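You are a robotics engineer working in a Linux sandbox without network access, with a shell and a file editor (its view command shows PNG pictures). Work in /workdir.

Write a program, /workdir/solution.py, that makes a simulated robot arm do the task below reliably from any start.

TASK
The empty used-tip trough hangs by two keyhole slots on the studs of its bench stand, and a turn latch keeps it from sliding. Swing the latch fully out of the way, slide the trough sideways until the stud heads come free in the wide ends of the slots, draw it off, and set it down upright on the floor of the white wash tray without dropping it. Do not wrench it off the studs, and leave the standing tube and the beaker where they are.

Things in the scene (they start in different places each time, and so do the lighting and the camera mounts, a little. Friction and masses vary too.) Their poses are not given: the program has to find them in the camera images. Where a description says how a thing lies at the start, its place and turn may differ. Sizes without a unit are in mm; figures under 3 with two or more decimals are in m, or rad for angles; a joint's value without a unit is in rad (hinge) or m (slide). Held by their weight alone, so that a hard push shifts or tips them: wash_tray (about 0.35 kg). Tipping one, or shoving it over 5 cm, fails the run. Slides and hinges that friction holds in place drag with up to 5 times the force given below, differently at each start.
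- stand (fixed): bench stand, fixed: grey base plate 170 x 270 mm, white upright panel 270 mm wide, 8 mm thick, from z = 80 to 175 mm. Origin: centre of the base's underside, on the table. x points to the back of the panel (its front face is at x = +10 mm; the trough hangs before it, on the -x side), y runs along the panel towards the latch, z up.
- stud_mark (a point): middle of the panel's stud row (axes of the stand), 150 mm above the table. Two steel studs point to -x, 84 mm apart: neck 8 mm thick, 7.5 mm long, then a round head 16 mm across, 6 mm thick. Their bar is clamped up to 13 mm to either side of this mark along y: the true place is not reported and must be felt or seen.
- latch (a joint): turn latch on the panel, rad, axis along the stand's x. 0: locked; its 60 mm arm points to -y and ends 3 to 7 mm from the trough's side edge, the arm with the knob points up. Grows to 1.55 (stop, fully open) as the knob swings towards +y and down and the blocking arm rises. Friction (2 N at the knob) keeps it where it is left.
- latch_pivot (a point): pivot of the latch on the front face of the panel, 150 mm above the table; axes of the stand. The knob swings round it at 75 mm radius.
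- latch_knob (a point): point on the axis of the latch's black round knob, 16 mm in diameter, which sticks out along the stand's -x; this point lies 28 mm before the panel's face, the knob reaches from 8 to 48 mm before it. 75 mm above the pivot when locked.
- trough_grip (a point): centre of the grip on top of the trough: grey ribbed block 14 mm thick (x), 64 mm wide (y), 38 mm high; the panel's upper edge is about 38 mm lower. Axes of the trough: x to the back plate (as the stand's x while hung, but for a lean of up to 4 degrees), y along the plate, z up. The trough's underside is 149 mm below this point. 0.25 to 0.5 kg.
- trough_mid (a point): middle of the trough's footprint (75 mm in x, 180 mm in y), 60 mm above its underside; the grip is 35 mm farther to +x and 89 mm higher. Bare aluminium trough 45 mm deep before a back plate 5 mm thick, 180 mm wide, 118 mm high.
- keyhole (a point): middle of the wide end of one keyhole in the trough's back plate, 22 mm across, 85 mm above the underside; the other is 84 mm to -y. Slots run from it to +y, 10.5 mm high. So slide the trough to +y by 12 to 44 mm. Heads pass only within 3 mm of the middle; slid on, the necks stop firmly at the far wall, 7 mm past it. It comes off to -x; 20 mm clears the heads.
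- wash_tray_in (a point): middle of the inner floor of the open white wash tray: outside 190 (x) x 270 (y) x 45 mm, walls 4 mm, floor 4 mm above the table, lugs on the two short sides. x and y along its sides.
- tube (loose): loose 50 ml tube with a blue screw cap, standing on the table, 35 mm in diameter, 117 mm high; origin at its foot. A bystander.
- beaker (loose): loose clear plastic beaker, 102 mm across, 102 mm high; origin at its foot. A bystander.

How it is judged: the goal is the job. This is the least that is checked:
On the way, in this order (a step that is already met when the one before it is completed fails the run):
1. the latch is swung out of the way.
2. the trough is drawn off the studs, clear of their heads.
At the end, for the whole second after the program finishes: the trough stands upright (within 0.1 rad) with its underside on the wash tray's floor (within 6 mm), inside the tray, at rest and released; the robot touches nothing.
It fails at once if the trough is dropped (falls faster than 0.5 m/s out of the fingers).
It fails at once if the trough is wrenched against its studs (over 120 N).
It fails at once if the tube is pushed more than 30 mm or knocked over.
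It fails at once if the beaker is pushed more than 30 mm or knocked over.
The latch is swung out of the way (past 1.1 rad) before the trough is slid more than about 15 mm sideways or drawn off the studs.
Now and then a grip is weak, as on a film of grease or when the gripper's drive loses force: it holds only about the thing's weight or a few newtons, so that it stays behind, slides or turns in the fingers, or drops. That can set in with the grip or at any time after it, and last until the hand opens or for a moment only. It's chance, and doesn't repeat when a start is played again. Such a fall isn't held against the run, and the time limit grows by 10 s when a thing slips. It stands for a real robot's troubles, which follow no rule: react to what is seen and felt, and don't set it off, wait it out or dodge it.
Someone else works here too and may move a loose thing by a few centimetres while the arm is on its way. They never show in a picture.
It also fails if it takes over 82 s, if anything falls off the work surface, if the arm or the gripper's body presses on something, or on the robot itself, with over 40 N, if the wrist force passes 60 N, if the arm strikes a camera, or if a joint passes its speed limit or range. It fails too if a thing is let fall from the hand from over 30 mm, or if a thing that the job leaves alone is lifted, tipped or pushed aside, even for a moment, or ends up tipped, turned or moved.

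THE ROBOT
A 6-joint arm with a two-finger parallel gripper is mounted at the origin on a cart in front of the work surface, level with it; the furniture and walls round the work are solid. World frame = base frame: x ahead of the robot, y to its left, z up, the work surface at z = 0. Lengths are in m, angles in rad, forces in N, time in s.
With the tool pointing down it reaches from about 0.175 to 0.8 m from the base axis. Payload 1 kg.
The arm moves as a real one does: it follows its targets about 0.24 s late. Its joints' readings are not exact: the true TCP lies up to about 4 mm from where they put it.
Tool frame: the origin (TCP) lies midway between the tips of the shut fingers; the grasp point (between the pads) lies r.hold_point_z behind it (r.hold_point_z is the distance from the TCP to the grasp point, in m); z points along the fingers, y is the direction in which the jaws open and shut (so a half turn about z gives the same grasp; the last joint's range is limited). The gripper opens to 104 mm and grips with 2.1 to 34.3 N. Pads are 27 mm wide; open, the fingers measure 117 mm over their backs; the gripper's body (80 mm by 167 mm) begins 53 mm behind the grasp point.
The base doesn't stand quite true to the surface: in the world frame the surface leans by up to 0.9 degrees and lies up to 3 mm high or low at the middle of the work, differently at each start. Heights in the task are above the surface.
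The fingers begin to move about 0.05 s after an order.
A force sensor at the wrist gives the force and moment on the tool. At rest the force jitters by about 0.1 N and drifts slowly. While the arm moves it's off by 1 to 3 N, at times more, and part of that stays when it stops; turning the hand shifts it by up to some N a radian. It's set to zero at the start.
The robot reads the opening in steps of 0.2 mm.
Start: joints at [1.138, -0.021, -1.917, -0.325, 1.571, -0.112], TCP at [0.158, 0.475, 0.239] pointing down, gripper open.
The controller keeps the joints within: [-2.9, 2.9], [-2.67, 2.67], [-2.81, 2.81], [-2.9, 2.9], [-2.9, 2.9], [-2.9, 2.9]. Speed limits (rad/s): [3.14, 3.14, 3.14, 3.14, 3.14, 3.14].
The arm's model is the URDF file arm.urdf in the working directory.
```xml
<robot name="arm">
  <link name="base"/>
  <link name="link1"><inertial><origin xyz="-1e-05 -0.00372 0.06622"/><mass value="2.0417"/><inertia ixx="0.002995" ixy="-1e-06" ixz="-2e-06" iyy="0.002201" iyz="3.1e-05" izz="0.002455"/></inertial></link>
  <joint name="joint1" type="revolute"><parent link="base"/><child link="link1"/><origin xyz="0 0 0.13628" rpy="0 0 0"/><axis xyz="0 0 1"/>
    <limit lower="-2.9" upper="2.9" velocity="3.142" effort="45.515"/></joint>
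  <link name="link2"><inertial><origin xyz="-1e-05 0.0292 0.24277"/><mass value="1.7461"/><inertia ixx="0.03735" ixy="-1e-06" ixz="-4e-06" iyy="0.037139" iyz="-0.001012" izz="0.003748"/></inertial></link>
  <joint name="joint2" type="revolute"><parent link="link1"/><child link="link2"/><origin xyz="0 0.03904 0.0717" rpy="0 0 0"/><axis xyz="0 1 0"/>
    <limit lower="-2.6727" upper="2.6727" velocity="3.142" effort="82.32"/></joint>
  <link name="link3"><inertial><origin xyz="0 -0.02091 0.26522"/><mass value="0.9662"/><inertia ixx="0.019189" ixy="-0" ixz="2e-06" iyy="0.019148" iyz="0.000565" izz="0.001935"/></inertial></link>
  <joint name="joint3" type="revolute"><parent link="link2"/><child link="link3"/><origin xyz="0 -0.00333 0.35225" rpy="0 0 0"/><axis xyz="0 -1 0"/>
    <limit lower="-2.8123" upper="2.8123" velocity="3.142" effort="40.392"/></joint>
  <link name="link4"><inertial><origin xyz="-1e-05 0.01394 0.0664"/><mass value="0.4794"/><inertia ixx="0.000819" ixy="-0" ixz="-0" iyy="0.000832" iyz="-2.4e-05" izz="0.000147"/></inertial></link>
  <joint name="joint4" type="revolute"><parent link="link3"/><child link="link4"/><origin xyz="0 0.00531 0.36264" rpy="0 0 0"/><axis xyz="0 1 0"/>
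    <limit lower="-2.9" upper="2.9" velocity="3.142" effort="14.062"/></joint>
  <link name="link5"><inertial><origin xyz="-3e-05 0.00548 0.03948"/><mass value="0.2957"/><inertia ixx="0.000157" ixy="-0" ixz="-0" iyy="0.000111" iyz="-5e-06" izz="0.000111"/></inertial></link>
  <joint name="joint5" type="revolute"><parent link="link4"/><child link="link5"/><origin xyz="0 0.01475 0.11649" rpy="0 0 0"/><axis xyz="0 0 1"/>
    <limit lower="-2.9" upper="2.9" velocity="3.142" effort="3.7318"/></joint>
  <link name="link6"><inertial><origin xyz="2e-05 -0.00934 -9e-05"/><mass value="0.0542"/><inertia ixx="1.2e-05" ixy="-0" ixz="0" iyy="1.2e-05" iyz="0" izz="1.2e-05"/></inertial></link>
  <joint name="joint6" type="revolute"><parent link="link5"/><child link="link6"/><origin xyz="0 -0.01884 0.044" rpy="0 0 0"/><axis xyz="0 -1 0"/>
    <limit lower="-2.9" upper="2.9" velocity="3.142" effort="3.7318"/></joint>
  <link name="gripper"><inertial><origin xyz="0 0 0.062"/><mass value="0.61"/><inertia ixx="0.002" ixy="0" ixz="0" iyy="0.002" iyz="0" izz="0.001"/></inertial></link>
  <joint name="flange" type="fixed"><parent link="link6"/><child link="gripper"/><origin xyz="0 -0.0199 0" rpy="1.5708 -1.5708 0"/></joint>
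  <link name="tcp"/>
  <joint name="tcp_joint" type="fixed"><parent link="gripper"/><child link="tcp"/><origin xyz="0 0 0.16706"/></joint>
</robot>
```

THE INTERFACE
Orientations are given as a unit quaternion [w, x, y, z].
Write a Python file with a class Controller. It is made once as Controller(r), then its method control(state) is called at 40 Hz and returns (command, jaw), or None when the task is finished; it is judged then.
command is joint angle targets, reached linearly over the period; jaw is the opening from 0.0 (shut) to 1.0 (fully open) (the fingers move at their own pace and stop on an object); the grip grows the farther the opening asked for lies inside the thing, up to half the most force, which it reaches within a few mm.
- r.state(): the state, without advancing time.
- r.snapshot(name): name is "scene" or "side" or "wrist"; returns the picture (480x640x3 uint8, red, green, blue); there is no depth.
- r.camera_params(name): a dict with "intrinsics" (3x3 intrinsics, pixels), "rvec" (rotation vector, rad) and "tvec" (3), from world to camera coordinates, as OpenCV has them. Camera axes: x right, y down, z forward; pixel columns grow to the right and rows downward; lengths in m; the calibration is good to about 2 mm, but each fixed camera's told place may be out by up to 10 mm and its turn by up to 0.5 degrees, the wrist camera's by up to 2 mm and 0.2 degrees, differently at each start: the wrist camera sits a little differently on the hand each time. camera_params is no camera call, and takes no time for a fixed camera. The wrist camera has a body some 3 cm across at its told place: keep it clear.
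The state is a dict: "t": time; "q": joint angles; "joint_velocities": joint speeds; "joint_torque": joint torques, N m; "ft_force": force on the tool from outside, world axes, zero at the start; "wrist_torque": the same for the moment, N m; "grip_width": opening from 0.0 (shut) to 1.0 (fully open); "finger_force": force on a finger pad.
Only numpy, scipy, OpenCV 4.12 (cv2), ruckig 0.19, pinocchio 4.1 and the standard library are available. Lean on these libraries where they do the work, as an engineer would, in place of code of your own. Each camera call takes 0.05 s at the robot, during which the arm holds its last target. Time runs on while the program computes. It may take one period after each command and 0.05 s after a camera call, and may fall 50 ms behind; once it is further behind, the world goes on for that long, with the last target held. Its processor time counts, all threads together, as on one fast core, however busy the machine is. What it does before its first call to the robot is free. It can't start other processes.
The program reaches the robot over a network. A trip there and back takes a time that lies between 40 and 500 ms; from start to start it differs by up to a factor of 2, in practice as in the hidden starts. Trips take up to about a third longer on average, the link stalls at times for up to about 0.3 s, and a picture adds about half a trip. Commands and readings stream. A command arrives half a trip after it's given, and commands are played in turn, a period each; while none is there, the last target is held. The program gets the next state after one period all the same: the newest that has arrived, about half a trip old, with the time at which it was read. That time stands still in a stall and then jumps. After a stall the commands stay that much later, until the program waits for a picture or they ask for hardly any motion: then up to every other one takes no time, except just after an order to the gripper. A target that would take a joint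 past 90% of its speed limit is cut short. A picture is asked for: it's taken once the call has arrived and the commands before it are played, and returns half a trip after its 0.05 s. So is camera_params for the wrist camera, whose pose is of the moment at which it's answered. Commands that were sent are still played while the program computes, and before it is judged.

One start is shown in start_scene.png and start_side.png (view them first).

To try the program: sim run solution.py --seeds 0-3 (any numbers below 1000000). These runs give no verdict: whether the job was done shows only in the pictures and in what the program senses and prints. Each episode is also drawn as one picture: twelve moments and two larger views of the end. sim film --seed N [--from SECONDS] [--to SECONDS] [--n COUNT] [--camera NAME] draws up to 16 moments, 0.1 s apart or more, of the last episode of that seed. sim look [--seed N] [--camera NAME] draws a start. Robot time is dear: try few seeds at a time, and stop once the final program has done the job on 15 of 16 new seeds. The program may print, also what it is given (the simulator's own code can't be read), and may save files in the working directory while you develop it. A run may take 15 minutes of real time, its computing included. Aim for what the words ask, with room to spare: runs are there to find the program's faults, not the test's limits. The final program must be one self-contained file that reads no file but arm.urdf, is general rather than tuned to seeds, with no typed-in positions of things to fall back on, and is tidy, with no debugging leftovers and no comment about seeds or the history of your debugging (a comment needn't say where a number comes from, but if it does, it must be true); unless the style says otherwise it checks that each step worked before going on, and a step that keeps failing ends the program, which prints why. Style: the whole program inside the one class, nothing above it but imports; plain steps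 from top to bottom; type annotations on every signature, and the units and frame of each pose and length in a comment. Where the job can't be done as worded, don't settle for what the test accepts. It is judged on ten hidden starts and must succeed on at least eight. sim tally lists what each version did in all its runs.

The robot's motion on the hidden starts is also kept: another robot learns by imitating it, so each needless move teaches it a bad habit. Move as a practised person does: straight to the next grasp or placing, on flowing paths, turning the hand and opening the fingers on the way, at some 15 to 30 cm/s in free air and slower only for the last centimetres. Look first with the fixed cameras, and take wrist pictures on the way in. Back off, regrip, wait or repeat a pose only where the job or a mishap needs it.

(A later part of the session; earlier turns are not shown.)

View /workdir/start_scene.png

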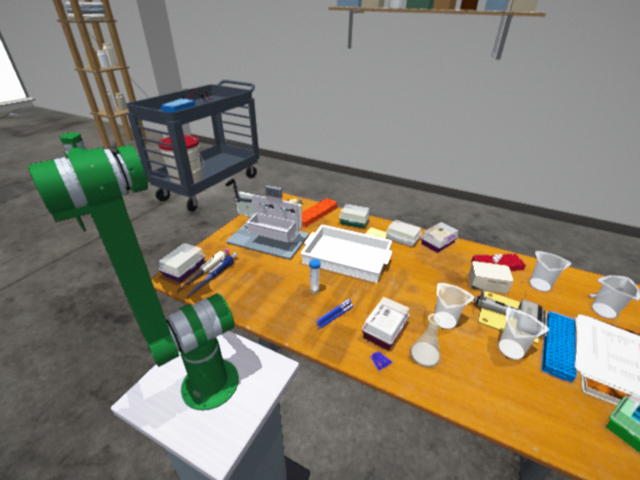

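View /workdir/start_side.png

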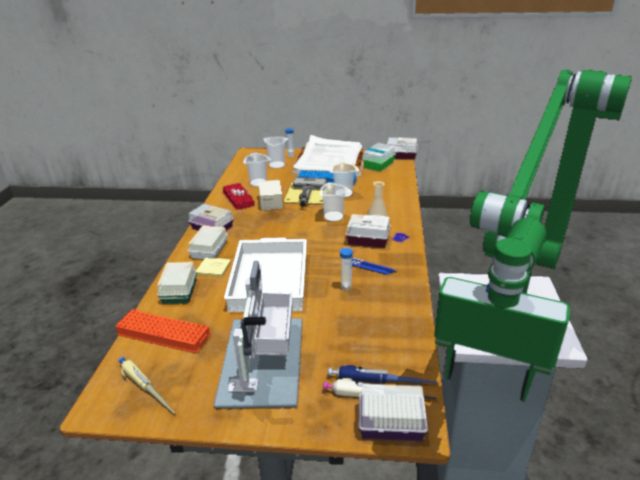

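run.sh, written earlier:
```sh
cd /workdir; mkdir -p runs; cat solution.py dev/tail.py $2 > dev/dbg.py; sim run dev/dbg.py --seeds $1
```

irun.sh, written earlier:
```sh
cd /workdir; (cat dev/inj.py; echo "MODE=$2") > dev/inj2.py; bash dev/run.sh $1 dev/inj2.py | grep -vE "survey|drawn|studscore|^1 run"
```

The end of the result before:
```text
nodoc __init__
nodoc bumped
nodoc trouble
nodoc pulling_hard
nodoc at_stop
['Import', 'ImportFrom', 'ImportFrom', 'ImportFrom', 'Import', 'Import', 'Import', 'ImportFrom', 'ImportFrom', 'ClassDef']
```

```bash
cd /workdir && md5sum solution.py && sim run solution.py --seeds 100-103 2>&1 | tail -40
```

```text
8415f1ac785eb23b95910c03a11010a8  solution.py
seed 100: ran (19.69 s, 0.81 s of it while the program computed)
  peaks (forces smoothed over 0.04 s; joint_speed as a share of its limit): {'wrist_N': 15.33, 'joint_speed': 0.41}
  printed:
    The trough stands in the wash tray.
seed 101: ran (21.11 s, 0.75 s of it while the program computed)
  peaks (forces smoothed over 0.04 s; joint_speed as a share of its limit): {'wrist_N': 10.68, 'joint_speed': 0.4}
  printed:
    The trough stands in the wash tray.
seed 102: ran (20.0 s, 0.86 s of it while the program computed)
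  peaks (forces smoothed over 0.04 s; joint_speed as a share of its limit): {'wrist_N': 23.77, 'joint_speed': 0.43}; upsets: ['wash_tray was moved 26 mm at 15.9 s']
  printed:
    The trough stands in the wash tray.
seed 103: ran (21.99 s, 0.7 s of it while the program computed)
  peaks (forces smoothed over 0.04 s; joint_speed as a share of its limit): {'wrist_N': 19.21, 'joint_speed': 0.43}; upsets: ['wash_tray was moved 18 mm at 7.1 s']
  printed:
    The trough stands in the wash tray.
seed 100 drawn, picture: /workdir/pics/film_74_100.png
seed 101 drawn, picture: /workdir/pics/film_74_101.png
seed 102 drawn, picture: /workdir/pics/film_74_102.png
seed 103 drawn, picture: /workdir/pics/film_74_103.png
4 run
```

View /workdir/pics/film_74_102.png

View /workdir/pics/film_74_103.png

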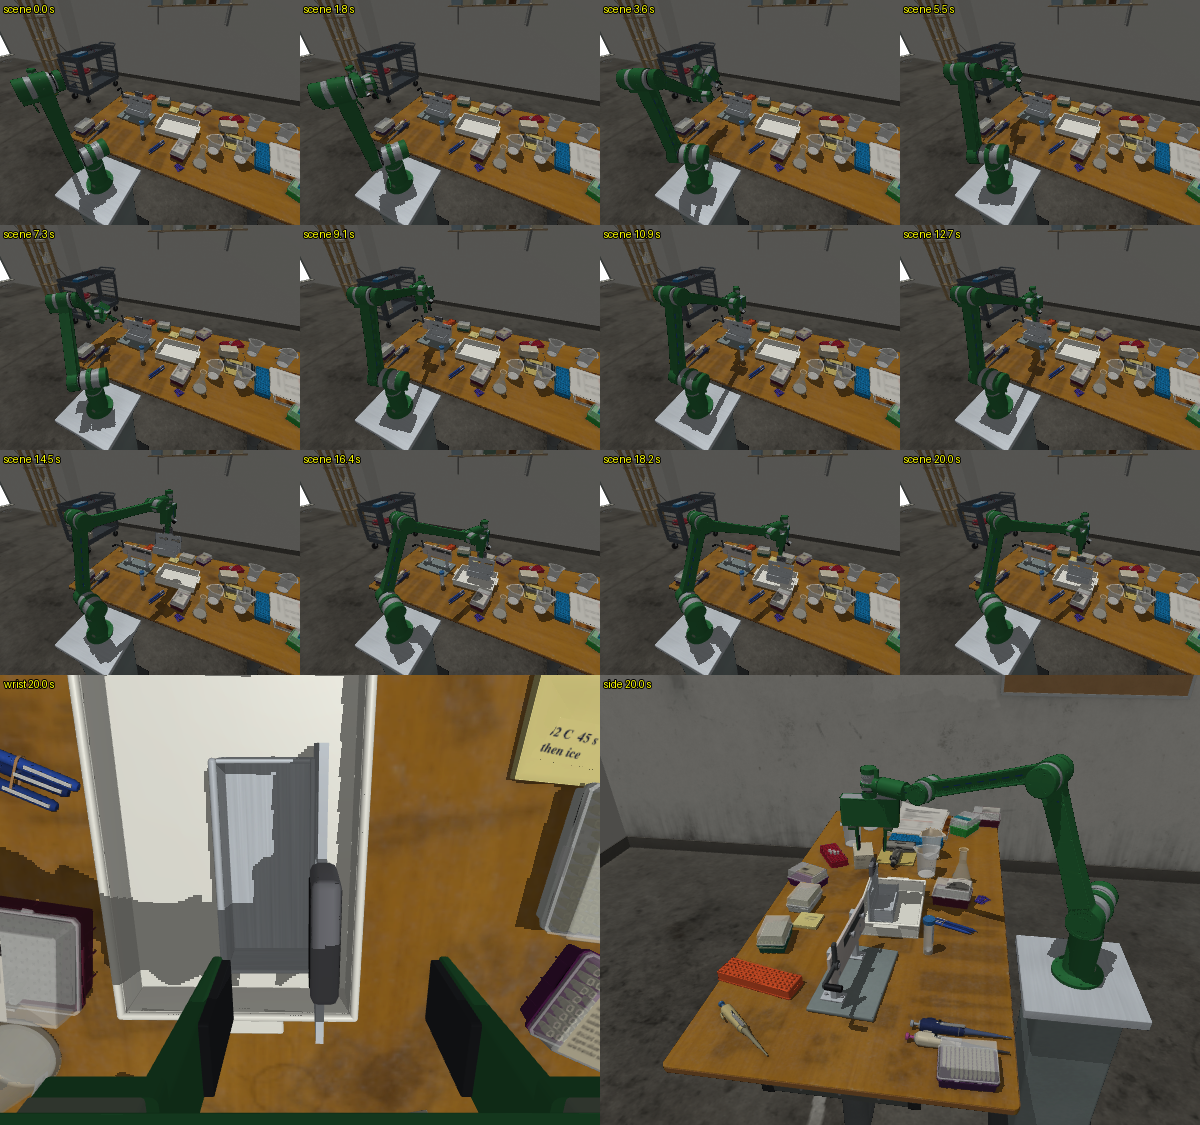

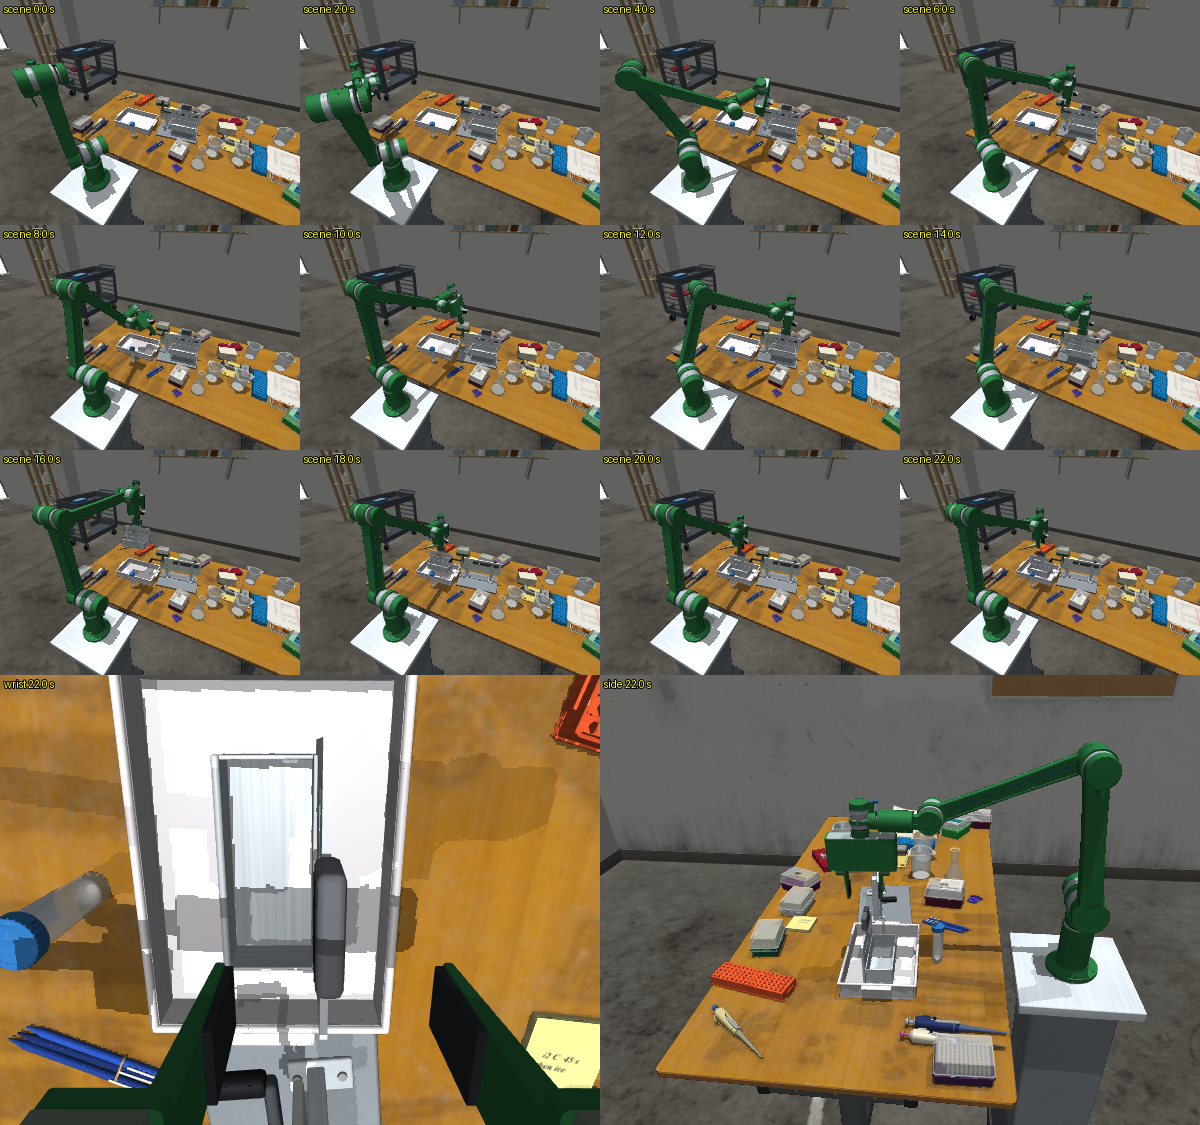

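```bash
cd /workdir && sim run solution.py --seeds 104-109 2>&1 | tail -50
```

```text
seed 104: ran (19.97 s, 0.83 s of it while the program computed)
  peaks (forces smoothed over 0.04 s; joint_speed as a share of its limit): {'wrist_N': 19.72, 'joint_speed': 0.43}
  printed:
    The trough stands in the wash tray.
seed 105: ran (19.92 s, 0.94 s of it while the program computed)
  peaks (forces smoothed over 0.04 s; joint_speed as a share of its limit): {'wrist_N': 19.27, 'joint_speed': 0.41}; upsets: ['wash_tray was moved 29 mm at 16.1 s']
  printed:
    The trough stands in the wash tray.
seed 106: ran (22.38 s, 0.77 s of it while the program computed)
  peaks (forces smoothed over 0.04 s; joint_speed as a share of its limit): {'wrist_N': 13.37, 'joint_speed': 0.42}
  printed:
    The trough stands in the wash tray.
seed 107: ran (19.22 s, 0.84 s of it while the program computed)
  peaks (forces smoothed over 0.04 s; joint_speed as a share of its limit): {'wrist_N': 14.82, 'joint_speed': 0.4}
  printed:
    The trough stands in the wash tray.
seed 108: ran (19.26 s, 0.78 s of it while the program computed)
  peaks (forces smoothed over 0.04 s; joint_speed as a share of its limit): {'wrist_N': 14.6, 'joint_speed': 0.4}; upsets: ['wash_tray was moved 27 mm at 15.2 s']
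  printed:
    The trough stands in the wash tray.
seed 109: ran (21.04 s, 0.81 s of it while the program computed)
  peaks (forces smoothed over 0.04 s; joint_speed as a share of its limit): {'wrist_N': 19.26, 'joint_speed': 0.41}
  printed:
    The trough stands in the wash tray.
seed 104 drawn, picture: /workdir/pics/film_80_104.png
seed 105 drawn, picture: /workdir/pics/film_80_105.png
seed 106 drawn, picture: /workdir/pics/film_80_106.png
seed 107 drawn, picture: /workdir/pics/film_80_107.png
seed 108 drawn, picture: /workdir/pics/film_80_108.png
seed 109 drawn, picture: /workdir/pics/film_80_109.png
6 run
```

```bash
cd /workdir && sim run solution.py --seeds 110-115 2>&1 | tail -50
```

```text
seed 110: ran (20.68 s, 0.85 s of it while the program computed)
  peaks (forces smoothed over 0.04 s; joint_speed as a share of its limit): {'wrist_N': 14.71, 'joint_speed': 0.42}
  printed:
    The trough stands in the wash tray.
seed 111: ran (19.81 s, 0.94 s of it while the program computed)
  peaks (forces smoothed over 0.04 s; joint_speed as a share of its limit): {'wrist_N': 26.45, 'joint_speed': 0.41}
  printed:
    The trough stands in the wash tray.
seed 112: ran (20.62 s, 0.88 s of it while the program computed)
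  peaks (forces smoothed over 0.04 s; joint_speed as a share of its limit): {'wrist_N': 21.38, 'joint_speed': 0.42}
  printed:
    The trough stands in the wash tray.
seed 113: ran (20.33 s, 0.85 s of it while the program computed)
  peaks (forces smoothed over 0.04 s; joint_speed as a share of its limit): {'wrist_N': 18.07, 'joint_speed': 0.42}
  printed:
    The trough stands in the wash tray.
seed 114: ran (22.05 s, 0.78 s of it while the program computed)
  peaks (forces smoothed over 0.04 s; joint_speed as a share of its limit): {'wrist_N': 16.34, 'joint_speed': 0.43}
  printed:
    The trough stands in the wash tray.
seed 115: ran (22.6 s, 0.92 s of it while the program computed)
  peaks (forces smoothed over 0.04 s; joint_speed as a share of its limit): {'wrist_N': 12.32, 'joint_speed': 0.43}
  printed:
    The trough stands in the wash tray.
seed 110 drawn, picture: /workdir/pics/film_86_110.png
seed 111 drawn, picture: /workdir/pics/film_86_111.png
seed 112 drawn, picture: /workdir/pics/film_86_112.png
seed 113 drawn, picture: /workdir/pics/film_86_113.png
seed 114 drawn, picture: /workdir/pics/film_86_114.png
seed 115 drawn, picture: /workdir/pics/film_86_115.png
6 run
```

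```bash
cd /workdir && python3 - <<'EOF'
import cv2,glob,numpy as np
for k,rng in enumerate((range(100,108),range(108,116))):
    tiles=[]
    for s in rng:
        im=cv2.imread(sorted(glob.glob(f'pics/film_*_{s}.png'))[-1])[675:]
        t=np.hstack([cv2.resize(im[:,:600],(400,300),interpolation=cv2.INTER_AREA), cv2.resize(im[110:410,660:1060],(400,300))])
        cv2.putText(t,str(s),(5,40),0,0.9,(0,0,255),2); tiles.append(t)
    cv2.imwrite(f'dev/ends{k}.png',np.vstack([np.hstack(tiles[i:i+2]) for i in range(0,8,2)]))
EOF
sim tally | tail -30; md5sum solution.py
```

View /workdir/dev/ends0.png

View /workdir/dev/ends1.png

```text
versions 1-5: 22 runs
version 6, dev/dbg.py: 6 runs, on seeds 5-10; peak wrist force 21 N, highest fall 0 mm, largest shift of a thing to be left alone 0 mm
version 7, dev/dbg.py: 4 runs, on seeds 11-14; peak wrist force 24 N, highest fall 159 mm, largest shift of a thing to be left alone 0 mm
version 8, dev/dbg.py: 12 runs, on seeds 11-22; peak wrist force 25 N, highest fall 0 mm, largest shift of a thing to be left alone 0 mm
version 9, dev/dbg.py: 1 runs, on seeds 21; peak wrist force 24 N, highest fall 0 mm, largest shift of a thing to be left alone 0 mm
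version 10, dev/dbg.py: 1 runs, on seeds 15; peak wrist force 30 N, highest fall 48 mm, largest shift of a thing to be left alone 0 mm
version 11, dev/dbg.py: 1 runs, on seeds 19; peak wrist force 60 N, highest fall 51 mm, largest shift of a thing to be left alone 0 mm
version 12, dev/dbg.py: 1 runs, on seeds 15; peak wrist force 28 N, highest fall 0 mm, largest shift of a thing to be left alone 0 mm
version 13, dev/dbg.py: 1 runs, on seeds 19; peak wrist force 17 N, highest fall 47 mm, largest shift of a thing to be left alone 0 mm
version 14, dev/dbg.py: 1 runs, on seeds 23; peak wrist force 16 N, highest fall 144 mm, largest shift of a thing to be left alone 0 mm
version 15, dev/dbg.py: 10 runs, on seeds 24-33; peak wrist force 43 N, highest fall 0 mm, largest shift of a thing to be left alone 0 mm
version 16, dev/dbg.py: 10 runs, on seeds 27-28,34-41; peak wrist force 25 N, highest fall 0 mm, largest shift of a thing to be left alone 0 mm
version 17, solution.py as it stands: 16 runs, on seeds 100-115; peak wrist force 26 N, highest fall 0 mm, largest shift of a thing to be left alone 0 mm
8415f1ac785eb23b95910c03a11010a8  solution.py
```

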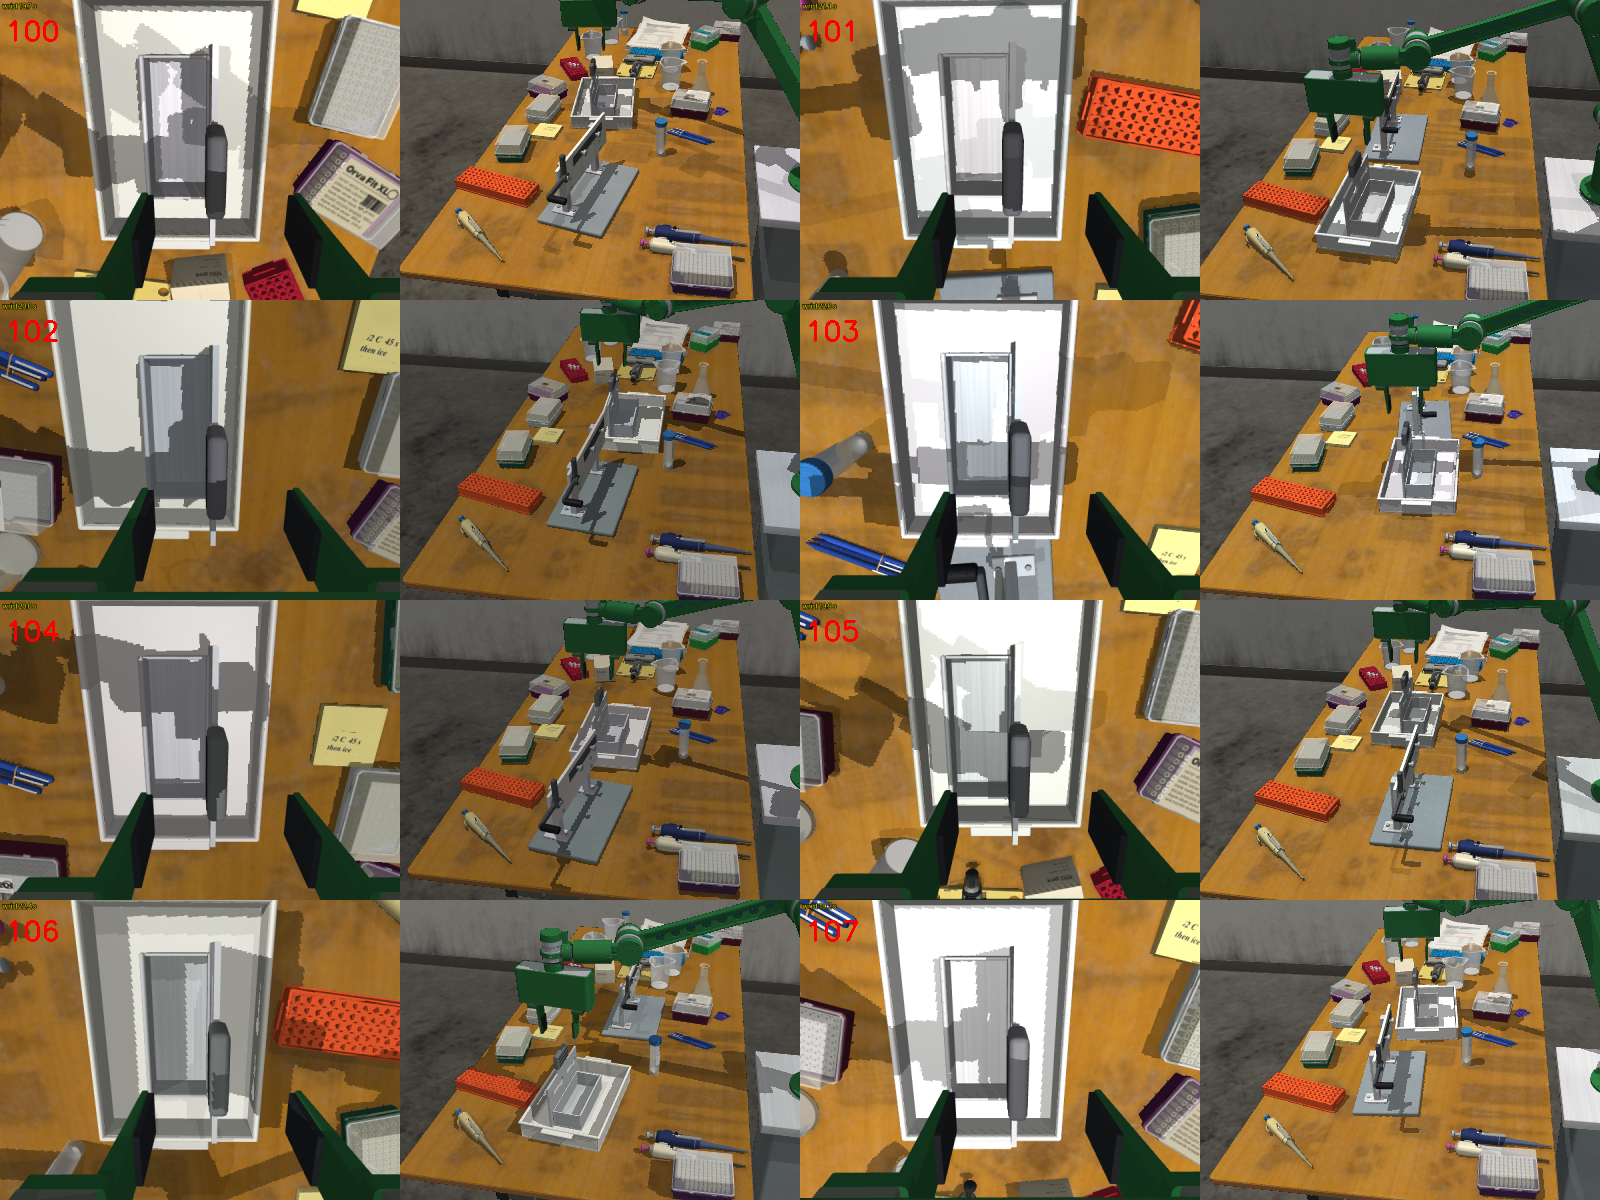

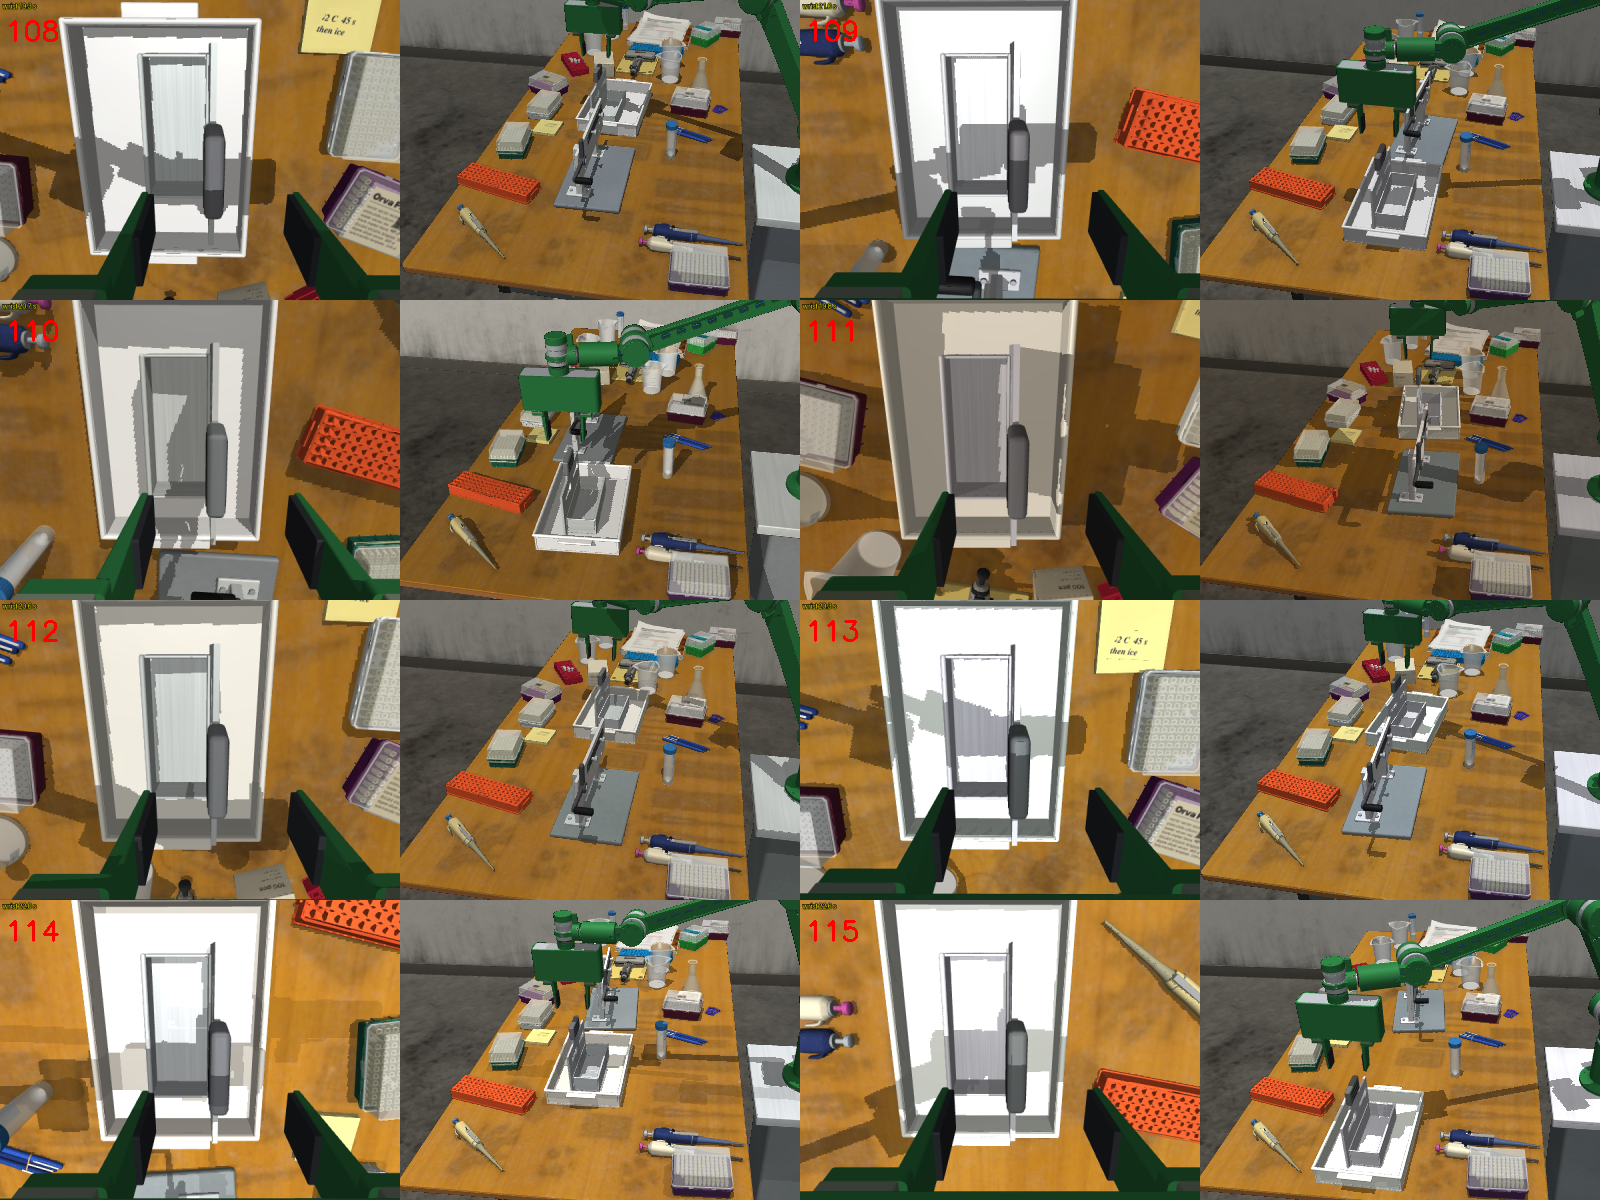

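```bash
cd /workdir && for f in $(grep -l -E "^seed [0-9]+: " /tmp/bash_jobs.$UID/*/stdout 2>/dev/null | xargs ls -tr); do echo "== $f"; grep -E "^seed [0-9]+: |peaks|Giving|slipped|stands in|fall|fell|failed" $f | cut -c1-230; done | head -190; ls -tr pics | head -80 | tr '\n' ' '
```

```text
== start_side.png
== start_scene.png
== arm.urdf
== data
== runs
== solution.py
        self.fallen = False
            print(f"Giving up: {reason}.")
            if not self.fallen:
                self.fallen = not (yield from self.see_trough())
            if self.fallen:
                print("The trough stands in the wash tray.")
            print("The trough slipped in the fingers while sliding.")
                if (yield from self.lower(base)) or self.fallen:
        """Whether the trough has slipped out of the shut fingers; if so, notes where."""
            print("The trough slipped out of the fingers.")
            self.trough, self.fallen = self.tcp() @ self.held, True
        return self.fallen
            if (yield from self.lower(self.in_tray(0))) or self.fallen:
        """Look from above for a trough that has fallen and stands, more or less tilted, near where it was last."""
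            raise RuntimeError("the fallen trough is not to be seen standing with its grip up")
        self.fallen, self.on_studs = False, bool(abs(x - self.NECK_X) < 0.01 and z > 0.13)
== pics
== dev
look_1.png look_2.png look_3.png look_4.png look_5.png look_6.png look_7.png look_8.png look_9.png look_10.png look_11.png look_12.png look_13.png look_14.png look_15.png look_16.png look_17.png look_18.png look_19.png look_20.png look_21.png look_22.png look_23.png look_24.png look_25.png m1.png m2.png w.png r.png film_3_0.png film_18_0.png film_22_1.png film_22_2.png film_22_3.png film_22_4.png film_28_5.png film_28_6.png film_28_7.png film_28_8.png film_28_9.png film_28_10.png film_32_11.png film_32_12.png film_32_13.png film_32_14.png s2.png part_0_14.png film_44_11.png film_44_12.png film_44_13.png film_44_14.png film_44_15.png film_44_16.png film_44_17.png film_44_18.png film_44_19.png film_44_20.png film_44_21.png film_44_22.png film_45_21.png film_46_15.png film_47_19.png film_48_15.png film_49_19.png film_50_23.png film_60_24.png film_60_25.png film_60_26.png film_60_27.png film_60_28.png film_60_29.png film_60_30.png film_60_31.png film_60_32.png film_60_33.png film_62_27.png film_62_28.png film_70_34.png film_70_35.png film_70_36.png 
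grep: data: Is a directory
grep: runs: Is a directory
grep: pics: Is a directory
grep: dev: Is a directory
```

View /workdir/pics/film_32_14.png

View /workdir/pics/part_0_14.png

```bash
cd /workdir && ls -ltr runs dev | head -120; cat dev/irun.sh
```

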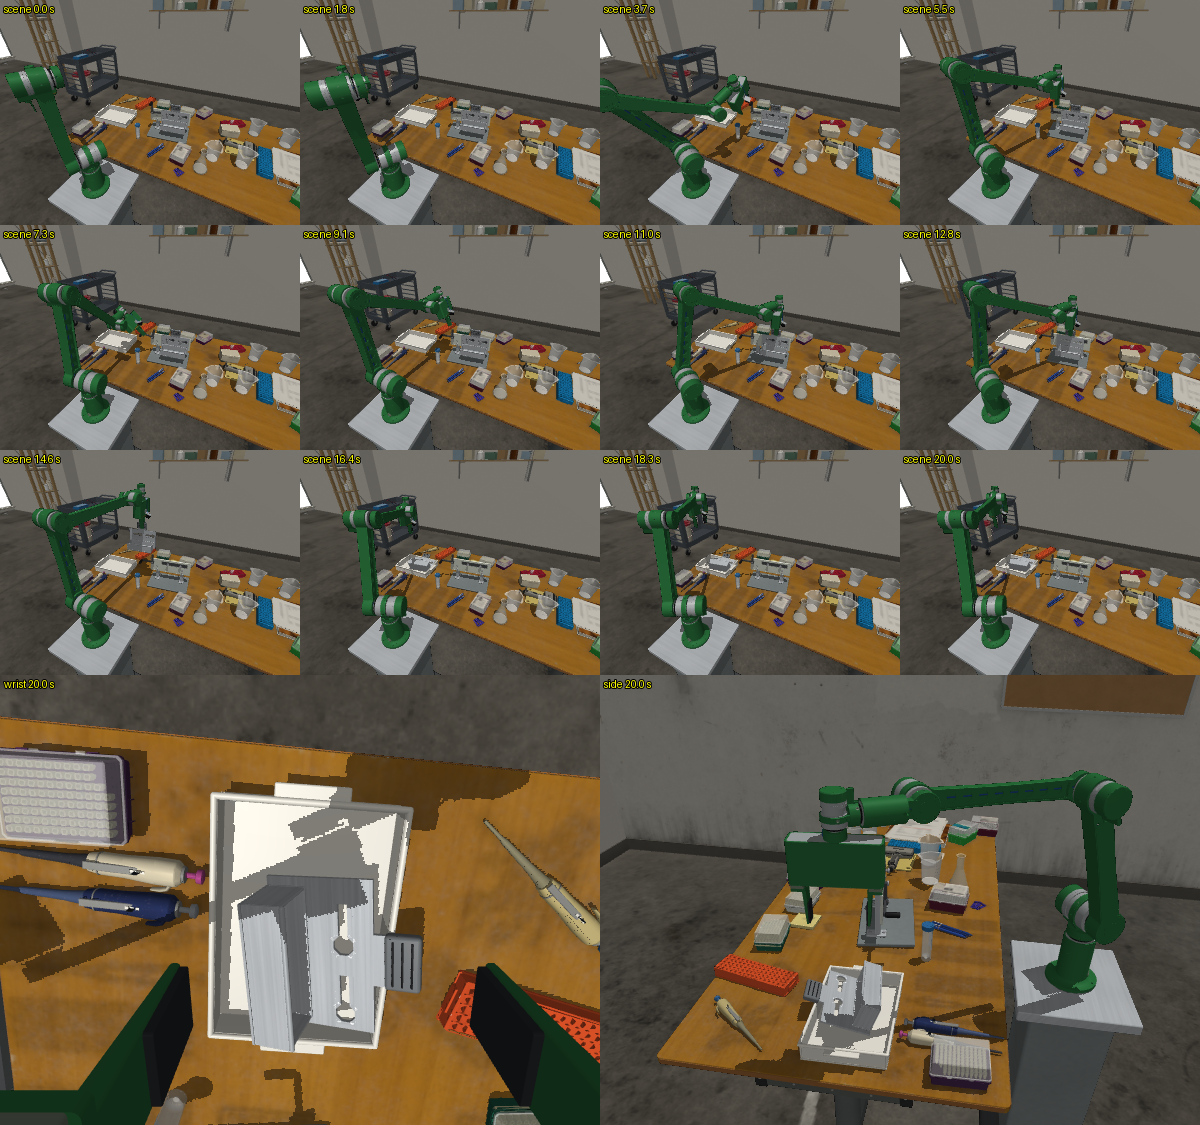

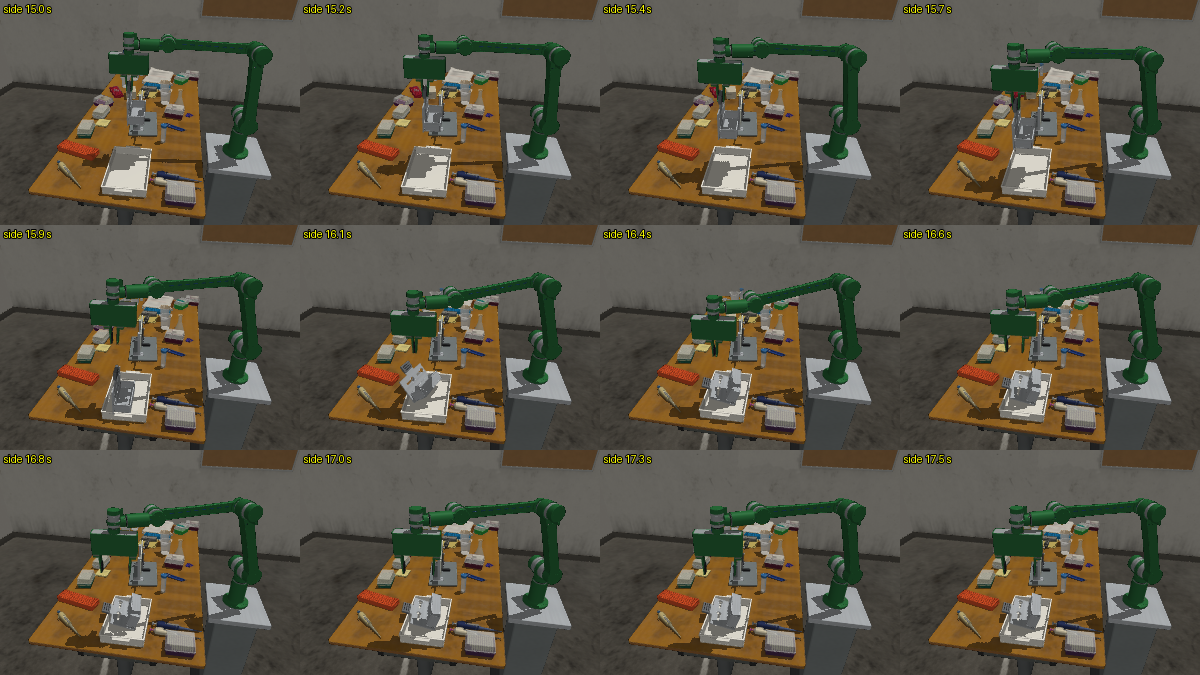

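```text
runs:
total 398232
-rw-r--r-- 1 agent agent  7819448 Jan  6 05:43 r000.pkl
-rw-r--r-- 1 agent agent  6882923 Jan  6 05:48 r001.pkl
-rw-r--r-- 1 agent agent 10635549 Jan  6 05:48 r002.pkl
-rw-r--r-- 1 agent agent  9846715 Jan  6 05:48 r003.pkl
-rw-r--r-- 1 agent agent  8768510 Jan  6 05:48 r004.pkl
-rw-r--r-- 1 agent agent  6815065 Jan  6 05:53 r005.pkl
-rw-r--r-- 1 agent agent  6818997 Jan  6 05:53 r006.pkl
-rw-r--r-- 1 agent agent  6840201 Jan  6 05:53 r007.pkl
-rw-r--r-- 1 agent agent  6868111 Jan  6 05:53 r008.pkl
-rw-r--r-- 1 agent agent  6853006 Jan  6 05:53 r009.pkl
-rw-r--r-- 1 agent agent  6883263 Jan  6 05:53 r010.pkl
-rw-r--r-- 1 agent agent  5888265 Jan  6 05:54 r011.pkl
-rw-r--r-- 1 agent agent 15357451 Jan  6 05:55 r012.pkl
-rw-r--r-- 1 agent agent 12568121 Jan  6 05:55 r013.pkl
-rw-r--r-- 1 agent agent 15434472 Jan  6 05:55 r014.pkl
-rw-r--r-- 1 agent agent  6868112 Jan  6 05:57 r015.pkl
-rw-r--r-- 1 agent agent  6831274 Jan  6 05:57 r016.pkl
-rw-r--r-- 1 agent agent  7801465 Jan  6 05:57 r017.pkl
-rw-r--r-- 1 agent agent  6879000 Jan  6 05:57 r018.pkl
-rw-r--r-- 1 agent agent  7750599 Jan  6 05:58 r019.pkl
-rw-r--r-- 1 agent agent  6858723 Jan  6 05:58 r020.pkl
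-rw-r--r-- 1 agent agent  6871556 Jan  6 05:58 r021.pkl
-rw-r--r-- 1 agent agent  6832406 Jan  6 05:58 r022.pkl
-rw-r--r-- 1 agent agent  2900377 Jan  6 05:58 r023.pkl
-rw-r--r-- 1 agent agent  6858638 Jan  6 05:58 r024.pkl
-rw-r--r-- 1 agent agent  6877172 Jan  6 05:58 r025.pkl
-rw-r--r-- 1 agent agent  6887700 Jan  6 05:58 r026.pkl
-rw-r--r-- 1 agent agent  9728901 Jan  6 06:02 r027.pkl
-rw-r--r-- 1 agent agent 10686259 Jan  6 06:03 r028.pkl
-rw-r--r-- 1 agent agent  9753697 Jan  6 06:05 r029.pkl
-rw-r--r-- 1 agent agent  8826171 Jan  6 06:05 r030.pkl
-rw-r--r-- 1 agent agent  6788208 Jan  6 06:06 r031.pkl
-rw-r--r-- 1 agent agent  6829046 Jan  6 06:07 r032.pkl
-rw-r--r-- 1 agent agent  6830750 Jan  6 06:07 r033.pkl
-rw-r--r-- 1 agent agent  6866132 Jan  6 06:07 r034.pkl
-rw-r--r-- 1 agent agent 12642460 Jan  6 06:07 r035.pkl
-rw-r--r-- 1 agent agent  7756671 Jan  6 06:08 r036.pkl
-rw-r--r-- 1 agent agent  6824602 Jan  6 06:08 r037.pkl
-rw-r--r-- 1 agent agent  7821414 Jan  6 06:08 r038.pkl
-rw-r--r-- 1 agent agent  6859299 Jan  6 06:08 r039.pkl
-rw-r--r-- 1 agent agent  6849251 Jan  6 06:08 r040.pkl
-rw-r--r-- 1 agent agent  7795817 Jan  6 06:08 r041.pkl
-rw-r--r-- 1 agent agent  6831405 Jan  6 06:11 r042.pkl
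-rw-r--r-- 1 agent agent  6874535 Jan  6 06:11 r043.pkl
-rw-r--r-- 1 agent agent  7745094 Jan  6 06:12 r044.pkl
-rw-r--r-- 1 agent agent  6834765 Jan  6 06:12 r045.pkl
-rw-r--r-- 1 agent agent  6875655 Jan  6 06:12 r046.pkl
-rw-r--r-- 1 agent agent  6886855 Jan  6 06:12 r047.pkl
-rw-r--r-- 1 agent agent  6815725 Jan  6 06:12 r048.pkl
-rw-r--r-- 1 agent agent  6824125 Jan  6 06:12 r049.pkl
-rw-r--r-- 1 agent agent  6868935 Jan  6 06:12 r050.pkl
-rw-r--r-- 1 agent agent  7778135 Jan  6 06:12 r051.pkl

dev:
total 5332
-rw-r--r-- 1 agent agent    1104 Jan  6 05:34 m.py
-rw-r--r-- 1 agent agent     769 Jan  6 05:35 rect.py
-rw-r--r-- 1 agent agent    1966 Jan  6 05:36 survey.py
-rw-r--r-- 1 agent agent    1794 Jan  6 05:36 tri.py
-rw-r--r-- 1 agent agent     545 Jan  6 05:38 grab.py
-rw-r--r-- 1 agent agent    1663 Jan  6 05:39 t1.py
-rw-r--r-- 1 agent agent    9470 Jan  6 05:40 vis.py
-rw-r--r-- 1 agent agent    1250 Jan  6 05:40 t2.py
-rw-r--r-- 1 agent agent    2465 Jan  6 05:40 t3.py
-rw-r--r-- 1 agent agent     103 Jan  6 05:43 run.sh
-rw-r--r-- 1 agent agent   23554 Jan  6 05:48 v1.py
-rw-r--r-- 1 agent agent    1389 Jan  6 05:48 tail.py
-rw-r--r-- 1 agent agent     590 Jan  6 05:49 studs.py
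-rw-r--r-- 1 agent agent     607 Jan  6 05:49 z.py
-rw-r--r-- 1 agent agent    2468 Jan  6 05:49 show.py
-rw-r--r-- 1 agent agent    1786 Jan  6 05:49 cal.py
-rw-r--r-- 1 agent agent   20522 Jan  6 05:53 edit.py
-rw-r--r-- 1 agent agent     247 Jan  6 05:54 ed.py
-rw-r--r-- 1 agent agent     525 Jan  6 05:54 drop.py
-rw-r--r-- 1 agent agent     294 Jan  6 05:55 notes.py
-rw-r--r-- 1 agent agent    1353 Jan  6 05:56 st2.py
-rw-r--r-- 1 agent agent     933 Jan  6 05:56 held.py
-rw-r--r-- 1 agent agent    2437 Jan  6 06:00 cal2.py
-rw-r--r-- 1 agent agent     799 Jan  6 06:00 o2
-rw-r--r-- 1 agent agent     932 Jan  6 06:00 o1
-rw-r--r-- 1 agent agent    1268 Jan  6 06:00 reach.py
-rw-r--r-- 1 agent agent    1080 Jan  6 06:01 inj.py
-rw-r--r-- 1 agent agent     135 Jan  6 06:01 irun.sh
-rw-r--r-- 1 agent agent    1100 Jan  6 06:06 inj2.py
-rw-r--r-- 1 agent agent     966 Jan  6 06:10 stic.py
-rw-r--r-- 1 agent agent    1229 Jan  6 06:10 look.py
-rw-r--r-- 1 agent agent     224 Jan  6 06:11 brief.sh
-rw-r--r-- 1 agent agent   58307 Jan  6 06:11 dbg.py
-rw-r--r-- 1 agent agent   11603 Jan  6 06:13 out.txt
-rw-r--r-- 1 agent agent    1103 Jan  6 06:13 tr.py
-rw-r--r-- 1 agent agent     864 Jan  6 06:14 tr2.py
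-rw-r--r-- 1 agent agent   57066 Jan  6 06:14 v_notes.py
-rw-r--r-- 1 agent agent   55417 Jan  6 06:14 v_pretidy.py
-rw-r--r-- 1 agent agent    9879 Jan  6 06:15 tidy.py
-rw-r--r-- 1 agent agent 2546038 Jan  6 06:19 ends0.png
-rw-r--r-- 1 agent agent 2521994 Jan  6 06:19 ends1.png
cd /workdir; (cat dev/inj.py; echo "MODE=$2") > dev/inj2.py; bash dev/run.sh $1 dev/inj2.py | grep -vE "survey|drawn|studscore|^1 run"
```

```bash
cd /workdir && cat dev/drop.py; md5sum solution.py
```

```text

_B2=Controller
class Controller(_B2):
    dropped_at=None; ticks=None; done=False
    def carry(s):
        if s.ticks is None: s.ticks=0; s.when=int(np.random.default_rng().uniform(45,150))
        return (yield from super().carry())
    def control(s,st):
        out=super().control(st)
        if out is None or s.ticks is None: return out
        s.ticks+=1
        if s.ticks==s.when: print('INJECT drop',st['t'],s.on_stand(s.target@s.held))
        if s.when<=s.ticks<s.when+10: return out[0],0.17
        return out
8415f1ac785eb23b95910c03a11010a8  solution.py
```

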